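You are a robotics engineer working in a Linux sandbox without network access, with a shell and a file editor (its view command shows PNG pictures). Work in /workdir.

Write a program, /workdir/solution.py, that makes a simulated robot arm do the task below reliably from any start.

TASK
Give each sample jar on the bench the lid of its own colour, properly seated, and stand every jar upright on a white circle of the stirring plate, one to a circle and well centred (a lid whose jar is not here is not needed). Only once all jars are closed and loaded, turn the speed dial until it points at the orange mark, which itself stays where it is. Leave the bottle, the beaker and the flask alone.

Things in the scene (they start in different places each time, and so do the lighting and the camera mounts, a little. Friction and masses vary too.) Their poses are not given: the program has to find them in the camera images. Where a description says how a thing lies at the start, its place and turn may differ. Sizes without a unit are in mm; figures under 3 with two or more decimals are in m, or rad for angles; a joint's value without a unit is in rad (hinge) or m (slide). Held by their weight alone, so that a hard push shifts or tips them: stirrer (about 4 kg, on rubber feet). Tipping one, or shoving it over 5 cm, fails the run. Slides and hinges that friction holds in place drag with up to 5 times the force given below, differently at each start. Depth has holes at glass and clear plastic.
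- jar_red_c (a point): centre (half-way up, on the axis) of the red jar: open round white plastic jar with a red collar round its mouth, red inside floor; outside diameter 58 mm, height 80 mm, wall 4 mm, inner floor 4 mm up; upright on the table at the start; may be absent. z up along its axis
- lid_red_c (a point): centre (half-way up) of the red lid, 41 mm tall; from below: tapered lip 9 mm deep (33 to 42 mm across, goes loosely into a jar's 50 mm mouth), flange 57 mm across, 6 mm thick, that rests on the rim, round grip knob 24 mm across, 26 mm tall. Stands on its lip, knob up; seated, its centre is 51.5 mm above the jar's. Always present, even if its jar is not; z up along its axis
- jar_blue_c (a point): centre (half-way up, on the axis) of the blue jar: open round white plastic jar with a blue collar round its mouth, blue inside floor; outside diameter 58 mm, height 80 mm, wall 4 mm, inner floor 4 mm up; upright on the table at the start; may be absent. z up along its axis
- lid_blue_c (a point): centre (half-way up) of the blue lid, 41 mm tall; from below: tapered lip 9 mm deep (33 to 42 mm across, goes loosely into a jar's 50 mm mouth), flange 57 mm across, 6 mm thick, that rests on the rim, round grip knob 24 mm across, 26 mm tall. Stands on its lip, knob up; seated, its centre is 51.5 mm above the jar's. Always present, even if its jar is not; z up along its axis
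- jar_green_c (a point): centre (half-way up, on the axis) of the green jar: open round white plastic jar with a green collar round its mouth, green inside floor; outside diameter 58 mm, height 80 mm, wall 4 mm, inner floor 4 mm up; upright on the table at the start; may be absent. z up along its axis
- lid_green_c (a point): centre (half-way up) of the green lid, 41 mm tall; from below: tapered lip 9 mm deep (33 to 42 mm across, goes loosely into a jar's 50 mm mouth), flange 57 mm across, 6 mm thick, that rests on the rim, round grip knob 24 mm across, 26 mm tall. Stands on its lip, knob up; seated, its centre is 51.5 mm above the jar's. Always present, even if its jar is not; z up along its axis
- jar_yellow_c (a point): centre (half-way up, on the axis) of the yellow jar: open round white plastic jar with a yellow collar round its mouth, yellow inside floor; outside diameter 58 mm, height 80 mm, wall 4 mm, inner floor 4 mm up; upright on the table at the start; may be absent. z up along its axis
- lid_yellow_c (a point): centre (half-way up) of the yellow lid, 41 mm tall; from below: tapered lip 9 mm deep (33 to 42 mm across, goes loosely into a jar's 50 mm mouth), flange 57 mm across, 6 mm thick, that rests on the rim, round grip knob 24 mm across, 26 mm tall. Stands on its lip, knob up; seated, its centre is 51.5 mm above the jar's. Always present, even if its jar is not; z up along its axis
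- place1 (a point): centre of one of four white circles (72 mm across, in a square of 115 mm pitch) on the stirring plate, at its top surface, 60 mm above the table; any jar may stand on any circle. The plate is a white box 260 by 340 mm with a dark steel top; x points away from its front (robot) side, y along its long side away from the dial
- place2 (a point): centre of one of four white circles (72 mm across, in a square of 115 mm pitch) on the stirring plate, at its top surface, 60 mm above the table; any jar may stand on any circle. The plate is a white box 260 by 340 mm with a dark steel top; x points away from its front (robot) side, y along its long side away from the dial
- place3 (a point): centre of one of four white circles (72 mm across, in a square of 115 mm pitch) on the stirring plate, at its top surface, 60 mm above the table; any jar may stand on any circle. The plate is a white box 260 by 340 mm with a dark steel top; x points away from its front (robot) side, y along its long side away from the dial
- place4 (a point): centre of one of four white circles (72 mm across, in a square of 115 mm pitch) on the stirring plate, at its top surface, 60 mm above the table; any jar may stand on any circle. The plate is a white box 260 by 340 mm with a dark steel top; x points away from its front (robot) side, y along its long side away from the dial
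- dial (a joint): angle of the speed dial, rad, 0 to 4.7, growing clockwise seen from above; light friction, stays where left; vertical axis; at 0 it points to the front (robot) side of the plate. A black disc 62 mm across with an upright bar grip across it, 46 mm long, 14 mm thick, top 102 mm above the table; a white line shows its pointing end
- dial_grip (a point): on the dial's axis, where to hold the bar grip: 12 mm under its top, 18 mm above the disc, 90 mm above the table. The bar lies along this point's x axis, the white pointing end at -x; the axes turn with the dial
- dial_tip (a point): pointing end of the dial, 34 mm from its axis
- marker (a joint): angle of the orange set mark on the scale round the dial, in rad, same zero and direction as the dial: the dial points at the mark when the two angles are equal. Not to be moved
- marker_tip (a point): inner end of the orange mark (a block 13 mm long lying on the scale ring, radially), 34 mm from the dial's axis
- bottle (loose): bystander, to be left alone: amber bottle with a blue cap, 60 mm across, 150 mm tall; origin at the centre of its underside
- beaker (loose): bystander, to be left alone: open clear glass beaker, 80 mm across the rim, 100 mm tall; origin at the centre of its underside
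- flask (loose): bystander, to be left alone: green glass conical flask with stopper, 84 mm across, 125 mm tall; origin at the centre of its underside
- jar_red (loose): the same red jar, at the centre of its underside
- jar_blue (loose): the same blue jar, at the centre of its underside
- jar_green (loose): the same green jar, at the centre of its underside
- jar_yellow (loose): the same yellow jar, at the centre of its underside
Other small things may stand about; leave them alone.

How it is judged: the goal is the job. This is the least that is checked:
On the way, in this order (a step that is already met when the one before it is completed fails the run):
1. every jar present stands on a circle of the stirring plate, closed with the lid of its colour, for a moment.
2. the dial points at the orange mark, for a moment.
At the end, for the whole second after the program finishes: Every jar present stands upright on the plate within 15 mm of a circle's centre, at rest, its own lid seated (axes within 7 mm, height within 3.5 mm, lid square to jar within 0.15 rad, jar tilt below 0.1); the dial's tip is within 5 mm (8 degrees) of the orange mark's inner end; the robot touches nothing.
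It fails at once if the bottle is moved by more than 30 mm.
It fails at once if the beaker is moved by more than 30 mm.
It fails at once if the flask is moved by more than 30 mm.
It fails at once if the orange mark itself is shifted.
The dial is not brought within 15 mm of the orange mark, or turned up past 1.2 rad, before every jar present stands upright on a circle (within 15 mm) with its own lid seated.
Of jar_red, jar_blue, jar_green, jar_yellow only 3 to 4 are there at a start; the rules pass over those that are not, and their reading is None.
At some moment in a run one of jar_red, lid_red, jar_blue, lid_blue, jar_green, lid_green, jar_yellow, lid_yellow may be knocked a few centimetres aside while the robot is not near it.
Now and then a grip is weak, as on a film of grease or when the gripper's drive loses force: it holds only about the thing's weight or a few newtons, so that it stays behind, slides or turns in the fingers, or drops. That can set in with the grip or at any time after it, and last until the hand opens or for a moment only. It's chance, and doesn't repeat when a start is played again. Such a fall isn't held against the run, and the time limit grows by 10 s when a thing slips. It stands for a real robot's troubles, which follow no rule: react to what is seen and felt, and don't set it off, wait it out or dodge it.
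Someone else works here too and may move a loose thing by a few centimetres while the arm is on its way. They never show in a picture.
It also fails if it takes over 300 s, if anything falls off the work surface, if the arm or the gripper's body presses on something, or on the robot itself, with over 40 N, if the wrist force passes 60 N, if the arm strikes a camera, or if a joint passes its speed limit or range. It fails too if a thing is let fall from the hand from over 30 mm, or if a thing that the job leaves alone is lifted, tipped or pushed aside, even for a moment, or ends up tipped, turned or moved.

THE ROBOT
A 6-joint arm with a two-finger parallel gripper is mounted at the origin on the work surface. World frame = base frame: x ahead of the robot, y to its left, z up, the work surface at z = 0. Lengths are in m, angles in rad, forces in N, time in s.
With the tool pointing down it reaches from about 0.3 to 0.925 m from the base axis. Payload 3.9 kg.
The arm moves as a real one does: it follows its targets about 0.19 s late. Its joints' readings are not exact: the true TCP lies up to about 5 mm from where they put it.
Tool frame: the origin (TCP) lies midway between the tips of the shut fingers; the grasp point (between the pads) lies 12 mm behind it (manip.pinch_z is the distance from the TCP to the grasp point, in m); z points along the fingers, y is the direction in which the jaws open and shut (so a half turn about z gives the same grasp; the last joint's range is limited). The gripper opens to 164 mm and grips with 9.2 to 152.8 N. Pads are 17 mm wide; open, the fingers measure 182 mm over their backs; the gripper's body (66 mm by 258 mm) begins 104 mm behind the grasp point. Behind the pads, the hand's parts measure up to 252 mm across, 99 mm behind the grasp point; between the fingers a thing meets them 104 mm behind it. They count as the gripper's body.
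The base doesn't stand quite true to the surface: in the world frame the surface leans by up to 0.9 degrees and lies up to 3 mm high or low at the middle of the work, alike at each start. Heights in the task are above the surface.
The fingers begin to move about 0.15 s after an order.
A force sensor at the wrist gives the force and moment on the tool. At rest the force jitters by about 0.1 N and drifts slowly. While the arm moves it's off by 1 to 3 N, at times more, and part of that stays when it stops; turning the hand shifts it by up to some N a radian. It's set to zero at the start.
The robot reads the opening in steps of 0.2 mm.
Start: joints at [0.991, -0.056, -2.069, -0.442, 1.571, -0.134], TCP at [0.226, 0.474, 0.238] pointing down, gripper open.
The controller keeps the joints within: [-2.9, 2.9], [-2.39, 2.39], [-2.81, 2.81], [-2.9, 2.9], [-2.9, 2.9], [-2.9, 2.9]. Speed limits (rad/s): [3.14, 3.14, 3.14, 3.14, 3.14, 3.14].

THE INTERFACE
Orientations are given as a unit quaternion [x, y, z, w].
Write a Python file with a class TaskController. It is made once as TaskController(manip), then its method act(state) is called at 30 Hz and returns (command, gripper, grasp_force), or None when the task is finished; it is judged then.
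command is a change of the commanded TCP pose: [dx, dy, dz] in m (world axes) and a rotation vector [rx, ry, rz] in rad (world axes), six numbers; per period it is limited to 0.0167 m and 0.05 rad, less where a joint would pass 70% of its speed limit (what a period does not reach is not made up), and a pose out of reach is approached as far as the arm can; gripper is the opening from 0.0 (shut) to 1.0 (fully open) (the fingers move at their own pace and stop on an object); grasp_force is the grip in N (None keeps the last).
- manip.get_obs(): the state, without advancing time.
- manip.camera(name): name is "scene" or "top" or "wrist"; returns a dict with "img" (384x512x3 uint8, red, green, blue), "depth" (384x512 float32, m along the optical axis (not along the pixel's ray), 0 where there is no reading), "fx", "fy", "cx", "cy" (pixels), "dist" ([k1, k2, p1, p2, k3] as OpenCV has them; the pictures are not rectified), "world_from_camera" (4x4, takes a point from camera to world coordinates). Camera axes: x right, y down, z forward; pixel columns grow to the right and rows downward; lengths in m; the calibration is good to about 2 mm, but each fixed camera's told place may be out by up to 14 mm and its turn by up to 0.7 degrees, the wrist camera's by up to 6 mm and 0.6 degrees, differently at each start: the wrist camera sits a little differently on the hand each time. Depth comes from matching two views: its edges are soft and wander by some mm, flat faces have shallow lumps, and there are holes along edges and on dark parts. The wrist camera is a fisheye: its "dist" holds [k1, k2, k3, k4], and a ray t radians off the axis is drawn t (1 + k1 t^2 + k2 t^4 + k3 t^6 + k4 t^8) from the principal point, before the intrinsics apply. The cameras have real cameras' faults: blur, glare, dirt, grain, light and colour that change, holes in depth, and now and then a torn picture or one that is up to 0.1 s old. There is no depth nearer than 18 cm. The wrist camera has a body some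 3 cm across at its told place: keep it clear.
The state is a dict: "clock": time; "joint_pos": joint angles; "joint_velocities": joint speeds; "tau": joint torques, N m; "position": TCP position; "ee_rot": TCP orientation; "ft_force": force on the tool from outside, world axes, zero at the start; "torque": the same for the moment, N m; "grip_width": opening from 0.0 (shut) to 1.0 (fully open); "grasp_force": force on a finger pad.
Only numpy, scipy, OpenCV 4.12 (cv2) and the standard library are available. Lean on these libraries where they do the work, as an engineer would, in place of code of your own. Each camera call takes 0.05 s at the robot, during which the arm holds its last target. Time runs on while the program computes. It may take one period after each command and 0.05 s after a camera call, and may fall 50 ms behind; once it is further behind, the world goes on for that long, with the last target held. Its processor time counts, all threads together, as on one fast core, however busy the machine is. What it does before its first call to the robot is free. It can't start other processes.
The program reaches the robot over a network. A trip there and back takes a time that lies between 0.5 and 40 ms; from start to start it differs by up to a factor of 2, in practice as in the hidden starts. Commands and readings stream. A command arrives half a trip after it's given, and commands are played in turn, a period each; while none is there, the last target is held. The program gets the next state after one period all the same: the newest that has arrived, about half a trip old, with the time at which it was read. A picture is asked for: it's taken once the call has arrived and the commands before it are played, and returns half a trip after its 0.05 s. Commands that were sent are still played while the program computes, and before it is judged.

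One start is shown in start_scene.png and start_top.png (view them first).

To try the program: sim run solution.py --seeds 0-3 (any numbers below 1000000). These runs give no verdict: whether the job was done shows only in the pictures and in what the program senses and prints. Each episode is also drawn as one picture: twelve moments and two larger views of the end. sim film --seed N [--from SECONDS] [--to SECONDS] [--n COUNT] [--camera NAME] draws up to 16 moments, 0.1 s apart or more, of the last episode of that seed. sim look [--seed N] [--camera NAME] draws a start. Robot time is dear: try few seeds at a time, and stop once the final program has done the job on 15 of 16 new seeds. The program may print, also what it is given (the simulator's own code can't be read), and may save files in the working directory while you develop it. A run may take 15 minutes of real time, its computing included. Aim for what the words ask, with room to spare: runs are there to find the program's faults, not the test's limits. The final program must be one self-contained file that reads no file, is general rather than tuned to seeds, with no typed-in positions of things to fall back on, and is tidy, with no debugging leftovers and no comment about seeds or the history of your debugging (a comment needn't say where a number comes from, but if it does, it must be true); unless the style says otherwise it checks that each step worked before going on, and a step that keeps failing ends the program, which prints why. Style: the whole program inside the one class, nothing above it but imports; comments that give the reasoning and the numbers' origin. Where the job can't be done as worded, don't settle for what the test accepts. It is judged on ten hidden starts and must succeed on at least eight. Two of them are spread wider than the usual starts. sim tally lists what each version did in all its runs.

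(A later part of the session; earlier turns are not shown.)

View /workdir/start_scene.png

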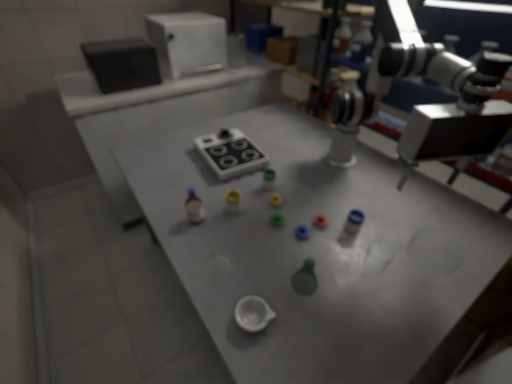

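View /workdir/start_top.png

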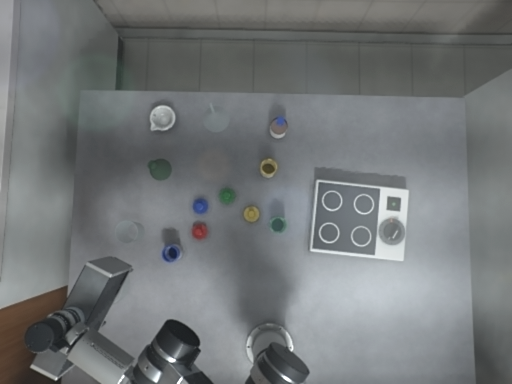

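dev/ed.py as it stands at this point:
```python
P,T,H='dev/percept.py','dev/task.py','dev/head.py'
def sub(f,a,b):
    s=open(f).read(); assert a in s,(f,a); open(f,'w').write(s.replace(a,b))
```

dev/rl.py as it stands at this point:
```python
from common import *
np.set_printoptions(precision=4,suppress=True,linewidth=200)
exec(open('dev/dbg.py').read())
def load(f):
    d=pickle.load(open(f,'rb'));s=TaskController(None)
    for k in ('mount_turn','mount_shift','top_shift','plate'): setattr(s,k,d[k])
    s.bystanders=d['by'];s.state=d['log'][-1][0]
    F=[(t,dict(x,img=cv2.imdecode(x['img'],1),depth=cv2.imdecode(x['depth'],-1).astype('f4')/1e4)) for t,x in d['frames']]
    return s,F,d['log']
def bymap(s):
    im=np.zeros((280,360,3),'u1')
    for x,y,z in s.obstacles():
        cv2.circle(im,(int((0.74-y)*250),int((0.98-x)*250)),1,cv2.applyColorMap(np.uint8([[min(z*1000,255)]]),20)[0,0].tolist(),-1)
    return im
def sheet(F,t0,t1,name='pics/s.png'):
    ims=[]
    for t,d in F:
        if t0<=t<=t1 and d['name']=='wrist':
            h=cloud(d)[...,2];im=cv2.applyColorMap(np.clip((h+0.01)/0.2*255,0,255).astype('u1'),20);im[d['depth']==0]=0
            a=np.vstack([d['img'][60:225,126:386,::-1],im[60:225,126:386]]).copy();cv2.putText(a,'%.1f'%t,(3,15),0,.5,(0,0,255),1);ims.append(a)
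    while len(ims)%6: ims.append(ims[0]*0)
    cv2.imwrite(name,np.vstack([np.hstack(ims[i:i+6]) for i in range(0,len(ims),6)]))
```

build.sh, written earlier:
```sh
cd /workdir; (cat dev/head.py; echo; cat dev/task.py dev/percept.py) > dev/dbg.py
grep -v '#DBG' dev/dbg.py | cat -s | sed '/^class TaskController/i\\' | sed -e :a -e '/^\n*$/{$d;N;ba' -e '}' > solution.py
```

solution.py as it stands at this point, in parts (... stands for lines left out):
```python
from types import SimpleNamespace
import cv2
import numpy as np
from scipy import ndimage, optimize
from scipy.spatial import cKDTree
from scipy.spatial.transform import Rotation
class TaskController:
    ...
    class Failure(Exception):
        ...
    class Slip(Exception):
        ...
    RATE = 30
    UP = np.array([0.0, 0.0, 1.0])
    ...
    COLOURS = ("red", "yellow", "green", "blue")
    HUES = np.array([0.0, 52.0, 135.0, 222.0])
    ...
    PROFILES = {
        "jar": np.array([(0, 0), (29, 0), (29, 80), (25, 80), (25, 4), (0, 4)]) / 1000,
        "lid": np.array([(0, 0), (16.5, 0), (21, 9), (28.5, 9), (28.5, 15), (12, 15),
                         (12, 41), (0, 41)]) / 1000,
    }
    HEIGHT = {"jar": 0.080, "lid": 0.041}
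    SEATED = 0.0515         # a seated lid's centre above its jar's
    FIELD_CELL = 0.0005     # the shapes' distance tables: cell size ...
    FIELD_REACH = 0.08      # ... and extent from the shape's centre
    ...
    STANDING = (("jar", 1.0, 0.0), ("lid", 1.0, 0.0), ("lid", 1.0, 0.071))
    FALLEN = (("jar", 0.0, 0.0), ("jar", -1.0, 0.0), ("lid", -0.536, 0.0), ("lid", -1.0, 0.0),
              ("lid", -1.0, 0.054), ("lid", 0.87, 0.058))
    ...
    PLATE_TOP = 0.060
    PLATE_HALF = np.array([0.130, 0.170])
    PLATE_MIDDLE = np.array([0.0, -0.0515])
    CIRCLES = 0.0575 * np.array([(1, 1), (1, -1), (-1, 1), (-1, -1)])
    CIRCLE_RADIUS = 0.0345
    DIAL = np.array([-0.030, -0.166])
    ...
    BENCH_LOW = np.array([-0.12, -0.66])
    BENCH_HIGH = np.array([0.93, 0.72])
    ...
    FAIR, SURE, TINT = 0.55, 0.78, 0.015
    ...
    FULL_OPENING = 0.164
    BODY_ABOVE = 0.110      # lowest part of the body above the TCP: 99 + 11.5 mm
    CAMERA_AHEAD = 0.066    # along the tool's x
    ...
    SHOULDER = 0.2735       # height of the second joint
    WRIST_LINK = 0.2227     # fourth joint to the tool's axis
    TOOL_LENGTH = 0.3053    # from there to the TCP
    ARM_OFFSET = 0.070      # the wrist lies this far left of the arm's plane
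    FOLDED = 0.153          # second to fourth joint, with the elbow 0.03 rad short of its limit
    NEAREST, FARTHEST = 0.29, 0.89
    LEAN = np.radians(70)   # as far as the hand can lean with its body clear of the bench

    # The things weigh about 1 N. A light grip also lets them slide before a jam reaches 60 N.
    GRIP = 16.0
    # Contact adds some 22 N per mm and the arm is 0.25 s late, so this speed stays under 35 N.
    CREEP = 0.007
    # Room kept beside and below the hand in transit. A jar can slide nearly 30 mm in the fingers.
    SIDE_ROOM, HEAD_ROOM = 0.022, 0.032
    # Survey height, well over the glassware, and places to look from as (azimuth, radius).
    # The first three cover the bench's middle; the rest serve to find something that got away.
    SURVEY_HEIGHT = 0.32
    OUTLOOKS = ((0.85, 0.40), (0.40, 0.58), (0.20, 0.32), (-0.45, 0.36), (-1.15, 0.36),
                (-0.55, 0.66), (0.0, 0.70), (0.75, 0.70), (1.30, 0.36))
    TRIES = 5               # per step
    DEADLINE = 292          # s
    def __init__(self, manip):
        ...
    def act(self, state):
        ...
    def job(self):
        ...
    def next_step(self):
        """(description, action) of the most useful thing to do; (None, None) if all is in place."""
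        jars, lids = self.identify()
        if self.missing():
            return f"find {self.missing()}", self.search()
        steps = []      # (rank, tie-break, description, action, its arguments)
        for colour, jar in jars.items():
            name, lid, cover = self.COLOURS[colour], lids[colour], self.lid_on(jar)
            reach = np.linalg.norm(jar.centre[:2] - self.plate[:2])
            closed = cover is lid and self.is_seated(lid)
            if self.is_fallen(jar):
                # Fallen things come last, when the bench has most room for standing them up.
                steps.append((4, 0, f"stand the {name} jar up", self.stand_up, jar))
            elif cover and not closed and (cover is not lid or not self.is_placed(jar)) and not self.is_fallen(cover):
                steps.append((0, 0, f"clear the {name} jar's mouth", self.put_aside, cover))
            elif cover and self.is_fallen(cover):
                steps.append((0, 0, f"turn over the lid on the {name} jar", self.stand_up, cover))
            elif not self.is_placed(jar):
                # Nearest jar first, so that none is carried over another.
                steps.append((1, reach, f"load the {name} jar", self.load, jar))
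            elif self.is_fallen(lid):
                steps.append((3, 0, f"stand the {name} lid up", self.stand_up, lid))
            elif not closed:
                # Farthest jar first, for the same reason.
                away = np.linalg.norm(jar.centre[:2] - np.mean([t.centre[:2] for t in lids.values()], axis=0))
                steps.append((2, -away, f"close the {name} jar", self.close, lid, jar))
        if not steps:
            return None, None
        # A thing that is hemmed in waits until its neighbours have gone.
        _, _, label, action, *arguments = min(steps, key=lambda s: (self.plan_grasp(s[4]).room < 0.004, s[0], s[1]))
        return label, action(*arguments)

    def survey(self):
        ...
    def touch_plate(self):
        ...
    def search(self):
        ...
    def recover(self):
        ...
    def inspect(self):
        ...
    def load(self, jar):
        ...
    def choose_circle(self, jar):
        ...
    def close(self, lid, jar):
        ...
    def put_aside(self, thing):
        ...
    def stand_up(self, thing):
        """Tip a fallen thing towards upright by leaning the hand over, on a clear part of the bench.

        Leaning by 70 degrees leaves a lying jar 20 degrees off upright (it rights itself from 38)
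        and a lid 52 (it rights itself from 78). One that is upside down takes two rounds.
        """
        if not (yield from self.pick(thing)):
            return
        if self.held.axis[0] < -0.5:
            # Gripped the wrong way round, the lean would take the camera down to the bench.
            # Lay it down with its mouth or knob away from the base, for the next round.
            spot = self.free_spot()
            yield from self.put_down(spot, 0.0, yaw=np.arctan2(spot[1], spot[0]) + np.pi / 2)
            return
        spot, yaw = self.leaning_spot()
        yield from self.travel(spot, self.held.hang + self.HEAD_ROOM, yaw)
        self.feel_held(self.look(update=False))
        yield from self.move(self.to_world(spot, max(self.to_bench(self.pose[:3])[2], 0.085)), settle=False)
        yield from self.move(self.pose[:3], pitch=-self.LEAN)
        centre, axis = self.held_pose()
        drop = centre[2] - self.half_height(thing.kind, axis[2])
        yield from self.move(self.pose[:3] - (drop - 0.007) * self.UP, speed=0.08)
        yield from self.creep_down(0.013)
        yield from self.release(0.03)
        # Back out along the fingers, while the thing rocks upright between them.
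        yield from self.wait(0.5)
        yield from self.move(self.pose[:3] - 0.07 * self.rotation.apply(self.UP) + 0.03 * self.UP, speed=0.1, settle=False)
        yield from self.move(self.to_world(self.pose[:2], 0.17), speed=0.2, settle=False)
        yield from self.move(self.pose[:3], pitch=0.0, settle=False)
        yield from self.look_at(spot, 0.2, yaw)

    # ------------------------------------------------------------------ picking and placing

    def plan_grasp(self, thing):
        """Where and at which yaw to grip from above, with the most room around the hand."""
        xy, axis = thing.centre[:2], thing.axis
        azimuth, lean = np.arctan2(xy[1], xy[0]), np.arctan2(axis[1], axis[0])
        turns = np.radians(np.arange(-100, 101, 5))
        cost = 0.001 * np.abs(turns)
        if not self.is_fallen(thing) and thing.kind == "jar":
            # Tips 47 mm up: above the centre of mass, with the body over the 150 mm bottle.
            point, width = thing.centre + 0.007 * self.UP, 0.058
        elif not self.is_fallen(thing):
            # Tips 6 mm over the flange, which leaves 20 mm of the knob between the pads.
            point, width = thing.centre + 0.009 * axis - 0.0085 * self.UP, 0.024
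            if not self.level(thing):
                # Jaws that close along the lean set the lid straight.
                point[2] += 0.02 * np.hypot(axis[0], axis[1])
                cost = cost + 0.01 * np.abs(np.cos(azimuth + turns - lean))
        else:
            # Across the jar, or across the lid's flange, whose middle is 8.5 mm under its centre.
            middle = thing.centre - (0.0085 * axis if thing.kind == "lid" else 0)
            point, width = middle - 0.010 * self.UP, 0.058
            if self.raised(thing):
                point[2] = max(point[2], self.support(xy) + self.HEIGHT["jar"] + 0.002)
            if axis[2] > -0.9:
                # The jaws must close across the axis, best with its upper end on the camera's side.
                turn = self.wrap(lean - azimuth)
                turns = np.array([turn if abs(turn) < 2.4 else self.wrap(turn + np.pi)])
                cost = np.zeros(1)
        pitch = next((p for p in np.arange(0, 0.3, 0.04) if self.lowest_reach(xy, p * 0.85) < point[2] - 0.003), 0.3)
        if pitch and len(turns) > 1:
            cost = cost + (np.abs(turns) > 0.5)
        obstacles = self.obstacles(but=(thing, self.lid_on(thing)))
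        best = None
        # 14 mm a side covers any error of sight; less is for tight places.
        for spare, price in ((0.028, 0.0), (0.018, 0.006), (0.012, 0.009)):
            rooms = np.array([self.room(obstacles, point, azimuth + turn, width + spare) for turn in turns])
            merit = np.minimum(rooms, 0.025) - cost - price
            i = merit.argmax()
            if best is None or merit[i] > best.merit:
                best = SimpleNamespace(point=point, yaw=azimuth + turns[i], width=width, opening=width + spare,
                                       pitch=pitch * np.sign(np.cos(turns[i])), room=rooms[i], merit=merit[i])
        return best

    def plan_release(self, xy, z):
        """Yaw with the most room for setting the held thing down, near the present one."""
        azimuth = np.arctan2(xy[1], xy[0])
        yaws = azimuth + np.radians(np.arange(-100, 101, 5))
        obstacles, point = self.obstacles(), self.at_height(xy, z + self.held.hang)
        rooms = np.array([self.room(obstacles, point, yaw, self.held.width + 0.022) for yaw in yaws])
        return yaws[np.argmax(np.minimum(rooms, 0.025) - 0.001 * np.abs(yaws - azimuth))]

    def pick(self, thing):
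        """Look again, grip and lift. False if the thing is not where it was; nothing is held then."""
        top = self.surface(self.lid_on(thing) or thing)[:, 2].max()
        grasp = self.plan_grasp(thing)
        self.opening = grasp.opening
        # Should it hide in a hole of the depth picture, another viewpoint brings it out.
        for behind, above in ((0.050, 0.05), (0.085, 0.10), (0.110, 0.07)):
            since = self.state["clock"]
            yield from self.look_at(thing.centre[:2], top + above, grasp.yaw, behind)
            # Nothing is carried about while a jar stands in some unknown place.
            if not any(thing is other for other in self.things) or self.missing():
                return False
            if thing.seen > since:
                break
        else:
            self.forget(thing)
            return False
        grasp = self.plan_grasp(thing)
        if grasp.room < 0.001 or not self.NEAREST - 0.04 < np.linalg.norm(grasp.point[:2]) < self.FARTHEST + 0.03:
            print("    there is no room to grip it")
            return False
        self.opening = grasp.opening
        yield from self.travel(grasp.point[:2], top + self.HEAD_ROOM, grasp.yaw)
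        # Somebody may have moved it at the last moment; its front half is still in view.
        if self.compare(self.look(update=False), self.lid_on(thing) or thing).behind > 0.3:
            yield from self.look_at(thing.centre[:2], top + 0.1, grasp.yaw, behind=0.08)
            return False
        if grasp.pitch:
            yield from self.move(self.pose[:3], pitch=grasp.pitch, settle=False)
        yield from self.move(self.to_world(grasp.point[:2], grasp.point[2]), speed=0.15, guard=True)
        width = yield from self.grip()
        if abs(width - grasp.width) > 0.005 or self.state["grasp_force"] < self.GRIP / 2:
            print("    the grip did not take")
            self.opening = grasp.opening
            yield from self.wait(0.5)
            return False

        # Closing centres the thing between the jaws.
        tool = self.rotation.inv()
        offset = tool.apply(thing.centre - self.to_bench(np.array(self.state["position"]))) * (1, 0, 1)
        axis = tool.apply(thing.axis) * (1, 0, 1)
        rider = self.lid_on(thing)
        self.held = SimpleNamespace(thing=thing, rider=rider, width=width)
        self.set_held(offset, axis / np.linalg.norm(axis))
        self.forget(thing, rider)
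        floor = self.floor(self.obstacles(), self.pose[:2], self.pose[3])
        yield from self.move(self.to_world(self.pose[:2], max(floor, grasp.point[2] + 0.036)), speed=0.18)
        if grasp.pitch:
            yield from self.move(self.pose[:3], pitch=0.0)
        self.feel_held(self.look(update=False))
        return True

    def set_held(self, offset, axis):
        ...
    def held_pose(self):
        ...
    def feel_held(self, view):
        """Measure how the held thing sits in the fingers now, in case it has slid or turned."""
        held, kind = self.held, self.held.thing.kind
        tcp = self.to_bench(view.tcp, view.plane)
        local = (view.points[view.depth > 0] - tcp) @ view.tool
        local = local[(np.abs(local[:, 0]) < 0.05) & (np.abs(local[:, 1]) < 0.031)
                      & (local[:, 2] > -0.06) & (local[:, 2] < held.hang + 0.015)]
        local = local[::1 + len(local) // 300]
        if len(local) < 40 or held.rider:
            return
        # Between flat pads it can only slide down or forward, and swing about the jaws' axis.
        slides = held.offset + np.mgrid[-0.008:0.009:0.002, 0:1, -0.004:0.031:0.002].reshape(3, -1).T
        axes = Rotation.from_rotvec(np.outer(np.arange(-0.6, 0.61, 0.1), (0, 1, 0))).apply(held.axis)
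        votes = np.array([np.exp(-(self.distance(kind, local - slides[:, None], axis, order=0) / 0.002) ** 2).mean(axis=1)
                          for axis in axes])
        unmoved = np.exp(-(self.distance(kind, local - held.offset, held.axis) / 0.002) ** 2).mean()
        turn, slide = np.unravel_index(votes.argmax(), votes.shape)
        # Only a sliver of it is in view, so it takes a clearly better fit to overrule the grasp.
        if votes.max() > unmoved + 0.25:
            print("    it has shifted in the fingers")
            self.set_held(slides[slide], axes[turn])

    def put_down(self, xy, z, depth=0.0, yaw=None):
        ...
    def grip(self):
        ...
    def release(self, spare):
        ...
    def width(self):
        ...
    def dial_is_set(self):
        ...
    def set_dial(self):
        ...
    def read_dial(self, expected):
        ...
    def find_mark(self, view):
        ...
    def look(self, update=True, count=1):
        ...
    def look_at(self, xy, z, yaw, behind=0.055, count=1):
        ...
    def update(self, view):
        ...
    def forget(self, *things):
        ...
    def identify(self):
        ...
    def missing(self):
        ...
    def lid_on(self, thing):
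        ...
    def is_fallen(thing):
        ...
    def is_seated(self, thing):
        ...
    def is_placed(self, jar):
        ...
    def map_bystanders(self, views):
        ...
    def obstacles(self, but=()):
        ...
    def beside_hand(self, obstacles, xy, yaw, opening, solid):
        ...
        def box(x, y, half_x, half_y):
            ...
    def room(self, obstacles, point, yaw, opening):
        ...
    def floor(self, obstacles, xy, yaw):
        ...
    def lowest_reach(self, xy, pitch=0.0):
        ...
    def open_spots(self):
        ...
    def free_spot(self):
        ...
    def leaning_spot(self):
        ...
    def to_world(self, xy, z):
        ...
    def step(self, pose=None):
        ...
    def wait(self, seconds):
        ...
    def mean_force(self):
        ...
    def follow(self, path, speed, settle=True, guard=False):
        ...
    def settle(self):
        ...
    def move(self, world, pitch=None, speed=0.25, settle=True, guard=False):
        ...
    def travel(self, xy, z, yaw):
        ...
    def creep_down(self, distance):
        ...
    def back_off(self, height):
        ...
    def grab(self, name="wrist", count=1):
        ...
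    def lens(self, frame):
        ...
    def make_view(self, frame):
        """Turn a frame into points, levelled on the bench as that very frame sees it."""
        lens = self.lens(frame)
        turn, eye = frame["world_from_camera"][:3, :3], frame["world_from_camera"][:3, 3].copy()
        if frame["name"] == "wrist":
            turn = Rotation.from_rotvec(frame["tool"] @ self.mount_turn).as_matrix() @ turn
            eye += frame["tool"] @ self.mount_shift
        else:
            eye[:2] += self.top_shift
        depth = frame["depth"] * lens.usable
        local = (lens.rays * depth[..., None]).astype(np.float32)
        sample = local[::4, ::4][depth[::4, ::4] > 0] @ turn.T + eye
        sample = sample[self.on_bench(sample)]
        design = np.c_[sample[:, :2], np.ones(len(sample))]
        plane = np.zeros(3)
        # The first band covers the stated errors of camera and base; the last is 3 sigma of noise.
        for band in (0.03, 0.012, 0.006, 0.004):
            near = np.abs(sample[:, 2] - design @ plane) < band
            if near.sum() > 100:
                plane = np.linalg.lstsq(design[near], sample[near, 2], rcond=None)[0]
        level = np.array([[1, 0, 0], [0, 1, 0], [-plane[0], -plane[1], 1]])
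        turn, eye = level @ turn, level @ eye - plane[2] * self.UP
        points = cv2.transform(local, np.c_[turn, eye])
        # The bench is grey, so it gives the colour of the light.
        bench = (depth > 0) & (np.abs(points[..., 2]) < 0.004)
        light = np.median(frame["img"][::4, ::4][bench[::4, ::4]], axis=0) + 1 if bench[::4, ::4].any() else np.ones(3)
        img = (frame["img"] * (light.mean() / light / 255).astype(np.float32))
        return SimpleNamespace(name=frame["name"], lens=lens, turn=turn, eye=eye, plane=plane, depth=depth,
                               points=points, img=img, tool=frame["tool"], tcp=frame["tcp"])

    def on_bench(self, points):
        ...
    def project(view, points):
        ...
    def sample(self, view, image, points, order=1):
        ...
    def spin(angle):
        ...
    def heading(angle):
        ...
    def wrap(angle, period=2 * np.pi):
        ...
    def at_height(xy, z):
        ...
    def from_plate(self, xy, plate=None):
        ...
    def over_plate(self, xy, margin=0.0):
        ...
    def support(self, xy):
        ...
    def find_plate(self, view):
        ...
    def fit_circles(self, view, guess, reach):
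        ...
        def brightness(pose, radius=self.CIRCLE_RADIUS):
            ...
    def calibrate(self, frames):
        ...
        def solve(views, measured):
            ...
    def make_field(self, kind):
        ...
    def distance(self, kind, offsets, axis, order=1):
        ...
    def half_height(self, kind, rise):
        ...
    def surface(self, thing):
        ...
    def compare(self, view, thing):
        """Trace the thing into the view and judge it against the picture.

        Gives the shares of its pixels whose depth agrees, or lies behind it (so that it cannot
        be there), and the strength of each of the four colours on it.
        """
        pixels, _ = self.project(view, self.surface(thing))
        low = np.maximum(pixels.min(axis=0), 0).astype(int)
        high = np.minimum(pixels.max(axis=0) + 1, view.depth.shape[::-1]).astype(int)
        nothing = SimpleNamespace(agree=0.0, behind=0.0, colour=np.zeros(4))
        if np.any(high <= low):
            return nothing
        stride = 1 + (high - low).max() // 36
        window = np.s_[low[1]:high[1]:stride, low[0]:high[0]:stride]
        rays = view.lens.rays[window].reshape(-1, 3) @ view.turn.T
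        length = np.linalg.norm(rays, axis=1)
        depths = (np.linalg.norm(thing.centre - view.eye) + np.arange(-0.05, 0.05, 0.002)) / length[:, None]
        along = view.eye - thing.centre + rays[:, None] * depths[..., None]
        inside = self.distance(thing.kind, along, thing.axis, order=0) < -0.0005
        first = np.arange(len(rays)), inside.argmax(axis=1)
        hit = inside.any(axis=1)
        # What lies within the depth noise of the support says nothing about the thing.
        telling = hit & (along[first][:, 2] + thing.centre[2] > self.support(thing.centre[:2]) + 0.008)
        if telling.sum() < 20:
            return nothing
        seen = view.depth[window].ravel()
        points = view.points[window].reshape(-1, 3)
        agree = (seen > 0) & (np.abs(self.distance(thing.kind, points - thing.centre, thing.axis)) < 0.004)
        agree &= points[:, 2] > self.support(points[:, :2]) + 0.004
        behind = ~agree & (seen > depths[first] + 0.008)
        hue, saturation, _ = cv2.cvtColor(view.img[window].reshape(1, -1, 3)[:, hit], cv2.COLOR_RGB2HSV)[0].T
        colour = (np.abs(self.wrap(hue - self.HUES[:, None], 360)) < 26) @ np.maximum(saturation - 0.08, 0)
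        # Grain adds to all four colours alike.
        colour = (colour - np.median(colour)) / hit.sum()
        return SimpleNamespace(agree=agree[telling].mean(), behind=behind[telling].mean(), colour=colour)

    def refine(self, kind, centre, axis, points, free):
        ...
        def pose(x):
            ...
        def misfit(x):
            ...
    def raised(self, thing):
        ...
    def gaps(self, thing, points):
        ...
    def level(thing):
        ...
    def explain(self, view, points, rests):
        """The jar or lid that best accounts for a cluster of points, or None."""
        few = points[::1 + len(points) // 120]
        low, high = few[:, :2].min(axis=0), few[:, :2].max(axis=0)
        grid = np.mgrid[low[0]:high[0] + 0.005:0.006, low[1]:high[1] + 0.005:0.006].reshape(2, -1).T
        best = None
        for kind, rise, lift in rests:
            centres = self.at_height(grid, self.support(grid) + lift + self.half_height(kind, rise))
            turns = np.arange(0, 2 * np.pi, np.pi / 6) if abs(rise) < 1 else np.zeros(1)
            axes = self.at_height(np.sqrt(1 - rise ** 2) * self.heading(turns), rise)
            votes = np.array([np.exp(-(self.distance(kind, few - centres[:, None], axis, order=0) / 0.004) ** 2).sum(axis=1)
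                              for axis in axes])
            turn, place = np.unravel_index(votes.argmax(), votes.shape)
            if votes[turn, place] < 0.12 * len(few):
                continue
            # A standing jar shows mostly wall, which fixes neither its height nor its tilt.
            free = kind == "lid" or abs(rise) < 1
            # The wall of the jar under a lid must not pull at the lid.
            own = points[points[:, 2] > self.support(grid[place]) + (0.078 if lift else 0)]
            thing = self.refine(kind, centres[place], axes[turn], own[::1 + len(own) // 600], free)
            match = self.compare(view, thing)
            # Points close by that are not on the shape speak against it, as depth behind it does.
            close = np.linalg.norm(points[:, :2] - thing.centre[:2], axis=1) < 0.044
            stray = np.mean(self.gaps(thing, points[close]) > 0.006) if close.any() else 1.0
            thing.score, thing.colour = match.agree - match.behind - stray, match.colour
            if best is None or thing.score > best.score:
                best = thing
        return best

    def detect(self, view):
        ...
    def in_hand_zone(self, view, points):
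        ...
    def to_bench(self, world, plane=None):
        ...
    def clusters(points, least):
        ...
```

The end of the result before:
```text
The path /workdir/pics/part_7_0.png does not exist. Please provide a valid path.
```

```bash
cd /workdir; python3 - <<'E'
import sys;sys.path.insert(0,'dev')
from ed import *
sub(P,'''        img = (frame["img"] * (light.mean() / light / 255).astype(np.float32))
''','''        gains = (light.mean() / light).astype(np.float32)
        # Cutting all channels off at the same level keeps over-exposed white from taking a tint.
        img = np.minimum(frame["img"] * gains / 255, gains.min())
''')
sub(P,'''        hue, saturation, _ = cv2.cvtColor(view.img[window].reshape(1, -1, 3)[:, hit], cv2.COLOR_RGB2HSV)[0].T
        colour = (np.abs(self.wrap(hue - self.HUES[:, None], 360)) < 26) @ np.maximum(saturation - 0.08, 0)
        # Grain adds to all four colours alike.
        colour = (colour - np.median(colour)) / hit.sum()
''','''        painted = hit
        if thing.kind == "jar":
            # The collar, which the pictures show to be 25 mm deep, and the floor of a standing jar.
            height = along[first] @ thing.axis
            floor = (height < -0.034) & (np.linalg.norm(along[first][:, :2], axis=1) < 0.024) & (thing.axis[2] > 0.9)
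            painted = hit & ((height > 0.015) | floor)
        hue, saturation, _ = cv2.cvtColor(view.img[window].reshape(1, -1, 3), cv2.COLOR_RGB2HSV)[0, painted].T
        colour = (np.abs(self.wrap(hue - self.HUES[:, None], 360)) < 26) @ np.maximum(saturation - 0.08, 0)
        # Grain adds to all four colours alike.
        colour = (colour - np.median(colour)) / max(painted.sum(), 60)
''')
sub(P,'''            match = self.compare(view, thing)
''','''            match = self.compare(view, thing)
            if kind == "jar" and rise == 0:
                # From above, the ends of a lying jar differ only in the collar.
                reverse = SimpleNamespace(kind=kind, centre=thing.centre, axis=-thing.axis)
                thing, match = max((thing, match), (reverse, self.compare(view, reverse)),
                                   key=lambda pair: pair[1].agree + 4 * pair[1].colour.max())
''')
s=open(T).read()
a=s.index('    def plan_grasp(self');b=s.index('    def plan_release')
s=s[:a]+'''    def grips(self, thing):
        """Ways to grip from above, as (TCP, width, yaws, their costs in m of room)."""
        axis = thing.axis
        azimuth, lean = np.arctan2(thing.centre[1], thing.centre[0]), np.arctan2(axis[1], axis[0])
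        turns = np.radians(np.arange(-100, 101, 5))
        yaws, costs = azimuth + turns, 0.001 * np.abs(turns)
        if thing.kind == "jar" and not self.is_fallen(thing):
            # Tips 47 mm up: above the centre of mass, with the body over the 150 mm bottle.
            return [(thing.centre + 0.007 * self.UP, 0.058, yaws, costs)]
        if not self.is_fallen(thing):
            # Tips 6 mm over the flange, which leaves 20 mm of the knob between the pads.
            point = thing.centre + 0.009 * axis - 0.0085 * self.UP
            if not self.level(thing):
                # Stay above the flange's high side. Jaws that close along the lean set it straight.
                point[2] += 0.02 * np.hypot(axis[0], axis[1])
                costs = costs + 0.01 * np.abs(np.cos(yaws - lean))
            return [(point, 0.024, yaws, costs)]
        # Across the jar, or across the lid's flange, whose middle is 8.5 mm from its centre.
        point = thing.centre - (0.0085 * axis if thing.kind == "lid" else 0) - 0.010 * self.UP
        if self.raised(thing):
            point[2] = max(point[2], self.support(point[:2]) + self.HEIGHT["jar"] + 0.002)
        if axis[2] < -0.9:
            return [(point, 0.058, yaws, costs)]
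        # Standing it up takes jaws across its axis and its upper end on the camera's side. If
        # the last joint or the surroundings forbid that, another grip will at least move it.
        turn = self.wrap(lean - azimuth)
        across = turn if abs(turn) < 2.4 else self.wrap(turn + np.pi)
        endwise = self.wrap(turn + np.pi / 2, np.pi)
        return [(point, 0.058, np.array([azimuth + across]), np.zeros(1)),
                (thing.centre - 0.010 * self.UP, self.HEIGHT[thing.kind], np.array([azimuth + endwise]), np.full(1, 0.021))]

    def plan_grasp(self, thing, without=()):
        """The grip with the most room around the hand, up to an ample 25 mm."""
        obstacles = self.obstacles(but=(thing, self.lid_on(thing), *without))
        options = []
        for point, width, yaws, costs in self.grips(thing):
            outward = np.cos(yaws - np.arctan2(point[1], point[0]))
            # Close to the base the fingers must point inward, which they can only if x is radial.
            pitch = next((p for p in np.arange(0, 0.3, 0.04) if self.lowest_reach(point[:2], 0.85 * p) < point[2] - 0.003), 0.3)
            costs = costs + (pitch > 0) * (np.abs(outward) < 0.85)
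            # 14 mm a side covers any error of sight; less is for tight places.
            for spare, price in ((0.028, 0.0), (0.018, 0.006), (0.012, 0.009)):
                rooms = np.array([self.room(obstacles, point, yaw, width + spare) for yaw in yaws])
                merits = np.minimum(rooms, 0.025) - costs - price - 0.05 * (rooms < self.TIGHT)
                i = merits.argmax()
                options.append(SimpleNamespace(point=point, yaw=yaws[i], pitch=pitch * np.sign(outward[i]), width=width,
                                               opening=width + spare, room=rooms[i], merit=merits[i]))
        return max(options, key=lambda option: option.merit)

    def make_room(self, thing):
        """If other jars or lids leave no room to grip the thing, move the worst of them away."""
        if self.plan_grasp(thing).room >= self.TIGHT:
            return
        for other in sorted(self.things, key=lambda t: np.linalg.norm(t.centre[:2] - thing.centre[:2])):
            if (0.03 < np.linalg.norm(other.centre[:2] - thing.centre[:2]) < 0.13 and not self.raised(other)
                    and self.plan_grasp(thing, without=(other, self.lid_on(other))).room >= self.TIGHT
                    and self.plan_grasp(other).room >= self.TIGHT):
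                print(f"    moving a {other.kind} out of the way")
                yield from self.put_aside(other)
                return

'''+s[b:]
open(T,'w').write(s)
sub(T,'''        top = self.surface(self.lid_on(thing) or thing)[:, 2].max()
        grasp = self.plan_grasp(thing)
        self.opening = grasp.opening
''','''        yield from self.make_room(thing)
        top = self.surface(self.lid_on(thing) or thing)[:, 2].max()
        grasp = self.plan_grasp(thing)
        self.opening = grasp.opening
        was_fallen = self.is_fallen(thing)
''')
sub(T,'''            if not any(thing is other for other in self.things) or self.missing():''','''            if not any(thing is other for other in self.things) or self.missing() or self.is_fallen(thing) != was_fallen:''')
sub(T,"if grasp.room < 0.001 or","if grasp.room < self.TIGHT or")
sub(T,"self.plan_grasp(s[4]).room < 0.004","self.plan_grasp(s[4]).room < self.TIGHT")
sub(H,"    # Survey height","    TIGHT = 0.002           # least room for a grip; the map and the hand's outline both err large\n    # Survey height")
sub(T,'''        axis = tool.apply(thing.axis) * (1, 0, 1)
''','''        axis = tool.apply(thing.axis)
        axis *= (0, 1, 0) if abs(axis[1]) > 0.7 else (1, 0, 1)
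''')
sub(T,"if len(local) < 40 or held.rider:","if len(local) < 40 or held.rider or held.axis[1]:")
sub(T,'''        if self.held.axis[0] < -0.5:
            # Gripped the wrong way round, the lean would take the camera down to the bench.
            # Lay it down with its mouth or knob away from the base, for the next round.
            spot = self.free_spot()
            yield from self.put_down(spot, 0.0, yaw=np.arctan2(spot[1], spot[0]) + np.pi / 2)
            return
''','''        forward, sideways, _ = self.held.axis
        if forward < -0.5 or sideways:
            # Leaning does not help with this grip. Lay it down where the next one will.
            spot = self.free_spot()
            yield from self.put_down(spot, 0.0, yaw=np.arctan2(spot[1], spot[0]) + np.copysign(np.pi / 2, sideways))
            return
''')
E
sh dev/build.sh
python3 - <<'E'
s=open('/workdir/dev/harness.txt').read()
s=s.replace("def plan_grasp(self, thing):\n        g = Base.plan_grasp(self, thing)","def plan_grasp(self, thing, without=()):\n        g = Base.plan_grasp(self, thing, without)")
s=s.replace("                yield from self.pick(lids[c])\n","                while not (yield from self.pick(self.identify()[1][c])): pass\n")
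s=s.replace("        except self.Slip:","""            if 'wall' in MODE:
                c = min(jars, key=lambda c: free(jars[c]))
                yield from self.stand_up(jars[c])
                yield from self.pick(self.identify()[0][c])
                xy = self.from_plate(np.array([-0.130 - 0.033, -0.1]))
                yield from self.put_down(xy, 0.0, yaw=self.plate[2]) if False else self.wall(xy)
                print('HARNESS jar against plate')
            if 'near' in MODE:
                jars, lids = self.identify()
                lid = min([lids[c] for c in jars], key=free); self.force_pitch = 0.28
                ok = yield from self.pick(lid); self.force_pitch = None
                if ok: yield from self.put_down(0.325 * self.heading(0.5), 0.0, yaw=0.5)
                print('HARNESS lid near base')
        except self.Slip:""")
s+='''    def wall(self, xy):
        xy = self.from_plate(np.array([-0.130 - 0.045, -0.15]))
        yield from self.put_down(xy, 0.0, yaw=self.plate[2] - np.pi / 2)
        self.opening = 0
        start = self.from_plate(np.array([-0.130 - 0.045 - 0.045, -0.15]))
        yield from self.travel(start, 0.1, self.plate[2])
        yield from self.move(self.to_world(start, 0.02), speed=0.1)
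        yield from self.move(self.to_world(self.from_plate(np.array([-0.130 - 0.058 - 0.016, -0.15])), 0.02), speed=0.015)
        yield from self.wait(1)
        yield from self.recover()
'''
open('/workdir/dev/harness.txt','w').write(s)
E
for m in wall jarside_near askew; do (cat dev/dbg.py dev/harness.txt; echo "MODE='$m'") > dev/h_$m.py; done
(sim run dev/h_wall.py --seeds 2 > o_a.txt & sim run dev/h_jarside_near.py --seeds 13 > o_b.txt & sim run dev/h_askew.py --seeds 10 > o_c.txt; wait); cat o_a.txt o_b.txt o_c.txt | grep -v -E " (cand|held|width|cue|bar|down) " | cut -c1-170
```

```text
seed 2: ran (227.42 s, 6.03 s of it while the program computed)
  peaks (forces smoothed over 0.04 s; joint_speed as a share of its limit): {'wrist_N': 23.23, 'joint_speed': 0.46}; upsets: ['jar_red was moved 19 mm at 20.6 s', 'lid_ye
  printed:
      18.5 cal [0.004  0.0005 0.    ] [ 0.0045  0.0003 -0.0017] [ 0.5167 -0.3122 -0.1696] [-0.0048 -0.0033]
      18.5 lid [0.6157 0.0895 0.0214] [0.   0.   0.32 0.  ] 0.8
      18.5 jar [0.4743 0.1043 0.04  ] [0.57 0.   0.   0.  ] 0.87
      18.5 jar [0.5896 0.2382 0.04  ] [0.  0.  0.4 0. ] 0.84
      18.5 jar [0.4923 0.3062 0.04  ] [0.   0.48 0.   0.  ] 0.9
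      18.5 lid [0.476  0.2192 0.0208] [0.   0.   0.   0.48] 0.93
      18.5 lid [0.3784 0.3239 0.0204] [0.   0.46 0.   0.  ] 0.93
      18.5 lid [0.467  0.4637 0.0211] [0.39 0.   0.   0.  ] 0.9
      21.9 grasp [0.5896 0.2443 0.04  ] [0. 0. 1.] 0.87 yaw 0.39 open 0.086 room 0.039
      41.8 new jar [ 0.2609 -0.4339  0.0286] [-1.    0.04 -0.  ] 0.94 [-0.    0.    0.24 -0.  ]
      45.6 grasp [ 0.259  -0.4326  0.0285] [-1.    0.05 -0.  ] 0.96 yaw -3.19 open 0.086 room 0.084
      56.4 placed [ 0.     -0.0004  0.0284] [-0.173 -0.985 -0.001] age 0.0 0.97
      65.6 gone lid [0.3784 0.3239 0.0204]
    HARNESS jar against plate
     65.6 s: find the yellow lid
      69.0 new lid [0.3473 0.3618 0.0207] [-0.   -0.02  1.  ] 0.98 [0.   0.19 0.   0.  ]
     69.0 s: load the red jar
      71.1 grasp [0.4912 0.0999 0.04  ] [0. 0. 1.] 0.82 yaw 0.20 open 0.086 room 0.051
      81.8 placed [ 0.0013 -0.0035  0.04  ] [0. 0. 1.] age 0.0 0.85
     81.8 s: load the yellow jar
      84.8 grasp [0.4901 0.3094 0.04  ] [0. 0. 1.] 0.82 yaw 0.56 open 0.086 room 0.038
      98.1 placed [-0.0004 -0.0004  0.04  ] [0. 0. 1.] age 0.0 0.86
     98.1 s: close the red jar
      101.8 grasp [0.4649 0.465  0.0204] [-0.    0.01  1.  ] 0.96 yaw 0.00 open 0.052 room 0.026
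      117.2 placed [-0.0007  0.0008  0.0118] [-0.003 -0.002  1.   ] age 0.0 0.87
    117.2 s: close the yellow jar
      120.5 grasp [0.3479 0.3608 0.0203] [-0.  0.  1.] 0.91 yaw 0.80 open 0.052 room 0.059
      134.8 placed [-0.0001  0.001   0.0117] [0.004 0.003 1.   ] age 0.0 0.9
    134.8 s: stand the green jar up
      136.4 grasp [ 0.3279 -0.4344  0.0286] [-0.16 -0.99 -0.01] 0.97 yaw -0.16 open 0.108 room 0.022
      149.5 placed [ 0.0026 -0.004   0.0286] [ 0.575 -0.818 -0.009] age 0.0 0.97
    149.5 s: stand the green jar up
      152.1 grasp [ 0.2827 -0.3948  0.0285] [ 0.58 -0.82 -0.01] 0.95 yaw -0.96 open 0.086 room 0.016
      169.2 new jar [ 0.2357 -0.4308  0.04  ] [0. 0. 1.] 0.77 [0.   0.   0.21 0.  ]
    169.2 s: load the green jar
      171.2 grasp [ 0.234  -0.4319  0.04  ] [0. 0. 1.] 0.83 yaw -1.07 open 0.086 room 0.080
      183.7 placed [ 0.0001 -0.0004  0.04  ] [0. 0. 1.] age 0.0 0.82
    183.7 s: close the green jar
      185.9 grasp [0.6121 0.0955 0.0205] [0. 0. 1.] 0.94 yaw 0.15 open 0.052 room 0.122
      198.6 placed [ 0.0013 -0.0007  0.0117] [ 0.003 -0.004  1.   ] age 0.0 0.88
    200.1 s: set the dial
        dial at 0.18 rad, mark at 3.15 rad
      204.7 dial grip 0.013882920882603924 [-3.8026  6.5498  8.9269]
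      209.8 dial end [ 0.0028 -0.0001] [ 4.9423 -0.3647  0.979 ] 0.013882920882603924 2.87807994331026
        dial at 2.87 rad, mark at 3.15 rad
    216.5 s: set the dial
      220.0 dial grip 0.013882920882603924 [ 1.4588 -2.9849 -1.8313]
      221.6 dial end [-0. -0.] [-1.8331  3.6441  5.0366] 0.013882920882603924 3.1501633047917794
        dial at 3.15 rad, mark at 3.15 rad
    Done after 226 s.
    data/r_22050996.pkl
seed 2 drawn, picture: /workdir/pics/film_19_2.png
1 run
seed 13: ran (169.73 s, 9.18 s of it while the program computed)
  peaks (forces smoothed over 0.04 s; joint_speed as a share of its limit): {'wrist_N': 31.37, 'joint_speed': 0.46}; upsets: ['jar_red was moved 32 mm at 14.5 s', 'jar_re
  printed:
      18.7 cal [ 0.0044 -0.0046  0.    ] [ 0.0009 -0.0019  0.0036] [ 0.5088 -0.1939 -0.0975] [-0.0091 -0.0141]
      18.7 jar [0.7185 0.0728 0.04  ] [0.   0.42 0.   0.  ] 0.92
      18.7 jar [0.6407 0.0047 0.04  ] [0.54 0.   0.   0.  ] 0.94
      18.7 lid [0.5867 0.2078 0.0203] [0.   0.38 0.   0.  ] 0.9
      18.7 lid [0.4989 0.0884 0.0208] [0.   0.   0.33 0.  ] 0.88
      18.7 lid [0.5283 0.3018 0.0199] [0.   0.   0.   0.46] 0.91
      18.7 lid [0.475  0.4463 0.0198] [0.49 0.   0.   0.  ] 0.85
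      18.7 jar [0.4376 0.3395 0.04  ] [0.   0.   0.37 0.  ] 0.93
      21.3 gone jar [0.6407 0.0047 0.04  ]
    HARNESS jar laid down
      23.1 new jar [ 0.6224 -0.0152  0.04  ] [0. 0. 1.] 0.85 [0.46 0.   0.   0.  ]
      23.1 grasp [0.4995 0.0882 0.0204] [-0.  0.  1.] 0.93 yaw 0.17 open 0.052 room 0.065
      36.5 placed [ 0.0006 -0.0011  0.0204] [0.006 0.004 1.   ] age 0.0 0.94
    HARNESS lid near base
     36.5 s: load the red jar
      38.6 grasp [ 0.623  -0.0195  0.04  ] [0. 0. 1.] 0.84 yaw 0.84 open 0.086 room 0.025
      49.1 placed [-0.0001 -0.0006  0.04  ] [0. 0. 1.] age 0.0 0.83
     49.1 s: load the yellow jar
      51.2 grasp [0.7188 0.0761 0.04  ] [0. 0. 1.] 0.81 yaw -0.24 open 0.086 room 0.031
      63.6 placed [0.0002 0.0002 0.04  ] [0. 0. 1.] age 0.0 0.82
     63.6 s: load the green jar
      66.3 grasp [0.4367 0.3428 0.04  ] [0. 0. 1.] 0.79 yaw 0.67 open 0.086 room 0.038
      73.3 gone jar [ 0.4458 -0.2461  0.1   ]
      75.8 unsettled [ 0.0053 -0.0022  0.0063] 0.016606299660841067 [-0.6409  0.0565 -2.272  -0.774   1.574  -0.1379] [-0.0013 -0.0007 -0.     -0.      0.0005  0.0016] [ 
      79.3 placed [-0.0002  0.0001  0.0792] [0. 0. 1.] age 13.0 0.79
     79.3 s: find the red jar
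     98.1 s: find the red jar
    115.6 s: find the red jar
    133.0 s: find the red jar
    150.6 s: find the red jar
    Stopped after 168 s: could not find the red jar in 5 tries.
    data/r_22031454.pkl
seed 13 drawn, picture: /workdir/pics/film_20_13.png
1 run
seed 10: ran (168.36 s, 7.6 s of it while the program computed)
  peaks (forces smoothed over 0.04 s; joint_speed as a share of its limit): {'wrist_N': 23.64, 'joint_speed': 0.36}; upsets: ['lid_blue knocked at 17.9 s']
  printed:
      18.8 cal [-0.0053  0.0011  0.    ] [ 0.0032  0.0035 -0.003 ] [ 0.5426 -0.2926 -0.1393] [ 0.0087 -0.0095]
      18.8 lid [0.5822 0.158  0.0194] [0.   0.   0.37 0.  ] 0.92
      18.8 lid [0.4335 0.0919 0.0206] [0.   0.   0.   0.48] 0.9
      18.8 lid [0.6703 0.2074 0.0205] [0.   0.39 0.   0.  ] 0.9
      18.8 jar [0.5643 0.268  0.04  ] [0.   0.   0.   0.51] 0.95
      18.8 lid [0.4476 0.1877 0.0208] [0.53 0.   0.   0.  ] 0.88
      18.8 jar [0.3862 0.2534 0.04  ] [0.   0.   0.34 0.  ] 0.92
      18.8 jar [0.3772 0.355  0.04  ] [0.47 0.   0.   0.  ] 0.9
      22.3 grasp [0.5647 0.2697 0.04  ] [0. 0. 1.] 0.86 yaw 0.45 open 0.086 room 0.045
      33.8 placed [-0.0003 -0.0006  0.04  ] [0. 0. 1.] age 0.0 0.84
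      36.1 new lid [0.4784 0.0847 0.0205] [ 0. -0.  1.] 0.96 [0.  0.  0.  0.5]
      36.1 gone lid [0.4335 0.0919 0.0206]
      37.1 grasp [0.4778 0.0841 0.0206] [ 0. -0.  1.] 0.95 yaw 0.17 open 0.052 room 0.045
      47.8 placed [-0.0068 -0.0067  0.0155] [-0.322 -0.246  0.914] age 0.0 0.89
    HARNESS lid askew
      50.3 grasp [0.5836 0.1614 0.0204] [0.01 0.01 1.  ] 0.87 yaw 0.27 open 0.052 room 0.054
        it has shifted in the fingers
      62.8 placed [-0.0004  0.001   0.0113] [0.    0.008 1.   ] age 0.0 0.9
    HARNESS wrong lid
     62.8 s: clear the red jar's mouth
      63.6 grasp [0.377  0.3598 0.0914] [-0.  0.  1.] 0.87 yaw 0.76 open 0.052 room 0.012
      73.1 placed [0.     0.0008 0.0204] [-0.003 -0.003  1.   ] age 0.0 0.94
     73.1 s: load the green jar
      75.0 grasp [0.3898 0.2557 0.04  ] [0. 0. 1.] 0.75 yaw 0.67 open 0.086 room 0.026
      89.5 placed [-0.0015  0.0005  0.04  ] [0. 0. 1.] age 0.0 0.86
     89.5 s: load the red jar
      92.5 grasp [0.377  0.3603 0.04  ] [0. 0. 1.] 0.86 yaw 0.76 open 0.086 room 0.050
      106.6 placed [-0.0005 -0.0005  0.04  ] [0. 0. 1.] age 0.0 0.86
    106.6 s: close the blue jar
      108.4 grasp [ 0.5946 -0.3554  0.1553] [-0.33 -0.26  0.91] 0.92 yaw -0.89 open 0.052 room 0.023
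      119.3 placed [0.0013 0.0039 0.0149] [-0.206 -0.288  0.935] age 0.0 0.95
    119.3 s: close the blue jar
      120.5 grasp [ 0.5931 -0.3537  0.1551] [-0.2  -0.28  0.94] 0.94 yaw -0.63 open 0.052 room 0.022
      131.2 placed [0.0018 0.0023 0.0151] [-0.202 -0.26   0.944] age 0.0 0.94
    131.2 s: close the blue jar
      132.2 grasp [ 0.5931 -0.355   0.155 ] [-0.21 -0.25  0.95] 0.94 yaw -0.71 open 0.052 room 0.021
      143.1 placed [0.0009 0.0023 0.0146] [-0.19  -0.252  0.949] age 0.0 0.93
    143.1 s: close the blue jar
      144.1 grasp [ 0.5928 -0.3567  0.1548] [-0.18 -0.24  0.95] 0.95 yaw -0.63 open 0.052 room 0.021
      155.0 placed [0.0013 0.0023 0.0148] [-0.17  -0.253  0.952] age 0.0 0.94
    155.0 s: close the blue jar
      156.0 grasp [ 0.5921 -0.3562  0.1548] [-0.17 -0.24  0.96] 0.92 yaw -0.63 open 0.052 room 0.021
      166.8 placed [0.0005 0.0025 0.0147] [-0.173 -0.239  0.955] age 0.0 0.93
    Stopped after 167 s: could not close the blue jar in 5 tries.
    data/r_22038806.pkl
seed 10 drawn, picture: /workdir/pics/film_18_10.png
1 run
```

```bash
cd /workdir; grep peaks o_b.txt; awk '$1>60 && $1<85' o_b.txt | cut -c1-200;  awk '$1>106 && $1<132' o_c.txt | cut -c1-200; python3 - <<'E'
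import sys;sys.path.insert(0,'dev')
from rl import *
s,F,L=load('data/r_22031454.pkl');A=[f for f in F if 62<f[0]<64 or 70<f[0]<84][:6]
s,F,L=load('data/r_22038806.pkl');sheet(A+[f for f in F if 107<f[0]<120],0,300)
E
```

View /workdir/pics/s.png

```text
  peaks (forces smoothed over 0.04 s; joint_speed as a share of its limit): {'wrist_N': 31.37, 'joint_speed': 0.46}; upsets: ['jar_red was moved 32 mm at 14.5 s', 'jar_red knocked at 53.3 s']
      61.6 down True gap 0.0000
      63.6 cand jar [ 0.7873 -0.054   0.04  ] [0. 0. 1.] 0.37 [0.38 0.   0.02] [ 0.08  0.   -0.   -0.  ]
      63.6 placed [0.0002 0.0002 0.04  ] [0. 0. 1.] age 0.0 0.82
     63.6 s: load the green jar
      66.3 grasp [0.4367 0.3428 0.04  ] [0. 0. 1.] 0.79 yaw 0.67 open 0.086 room 0.038
      69.2 width 0.0569 force 15.9 [0.4013 0.1699 0.0349]
      70.2 held 278 unmoved 0.83 best 0.83 [0. 0. 0.] 0.0 15.9
      73.3 cand jar [ 0.4571 -0.1819  0.1   ] [0. 0. 1.] 0.32 [0.4  0.   0.08] [ 0.29  0.   -0.   -0.01]
      73.3 gone jar [ 0.4458 -0.2461  0.1   ]
      75.8 unsettled [ 0.0053 -0.0022  0.0063] 0.016606299660841067 [-0.6409  0.0565 -2.272  -0.774   1.574  -0.1379] [-0.0013 -0.0007 -0.     -0.      0.0005  0.0016] [ 3.3038  5.538  30.8775]
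      75.8 held 217 unmoved 0.42 best 0.49 [ 0.002  0.    -0.004] 0.0 16.0
      77.3 down True gap 0.0392
      79.3 placed [-0.0002  0.0001  0.0792] [0. 0. 1.] age 13.0 0.79
     79.3 s: find the red jar
      83.7 cand jar [0.831  0.4168 0.0337] [-0.96  0.02  0.26] 0.39 [0.76 0.15 0.22] [ 0.  0. -0. -0.]
      106.6 cand jar [ 0.4766 -0.3396  0.1   ] [0. 0. 1.] 0.38 [0.4  0.   0.02] [-0.03 -0.03  0.09  0.03]
      106.6 placed [-0.0005 -0.0005  0.04  ] [0. 0. 1.] age 0.0 0.86
    106.6 s: close the blue jar
      108.4 cand jar [ 0.4808 -0.3406  0.1   ] [0. 0. 1.] 0.48 [0.56 0.02 0.06] [0.  0.  0.2 0. ]
      108.4 grasp [ 0.5946 -0.3554  0.1553] [-0.33 -0.26  0.91] 0.92 yaw -0.89 open 0.052 room 0.023
      111.2 width 0.0262 force 14.8 [ 0.2585 -0.2446  0.0388]
      112.1 held 256 unmoved 0.29 best 0.34 [ 0.002  0.    -0.004] 0.4 14.8
      114.5 held 261 unmoved 0.31 best 0.34 [0. 0. 0.] 0.1 14.8
      117.3 down True gap 0.0033
      119.3 placed [0.0013 0.0039 0.0149] [-0.206 -0.288  0.935] age 0.0 0.95
    119.3 s: close the blue jar
      120.5 grasp [ 0.5931 -0.3537  0.1551] [-0.2  -0.28  0.94] 0.94 yaw -0.63 open 0.052 room 0.022
      123.3 width 0.0260 force 14.9 [-0.0333 -0.3758 -0.2812]
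      124.2 held 261 unmoved 0.31 best 0.35 [ 0.     0.    -0.002] 0.1 14.9
      126.4 held 270 unmoved 0.30 best 0.33 [ 0.     0.    -0.002] 0.2 14.9
      129.3 down True gap 0.0032
      131.2 placed [0.0018 0.0023 0.0151] [-0.202 -0.26   0.944] age 0.0 0.94
    131.2 s: close the blue jar
```

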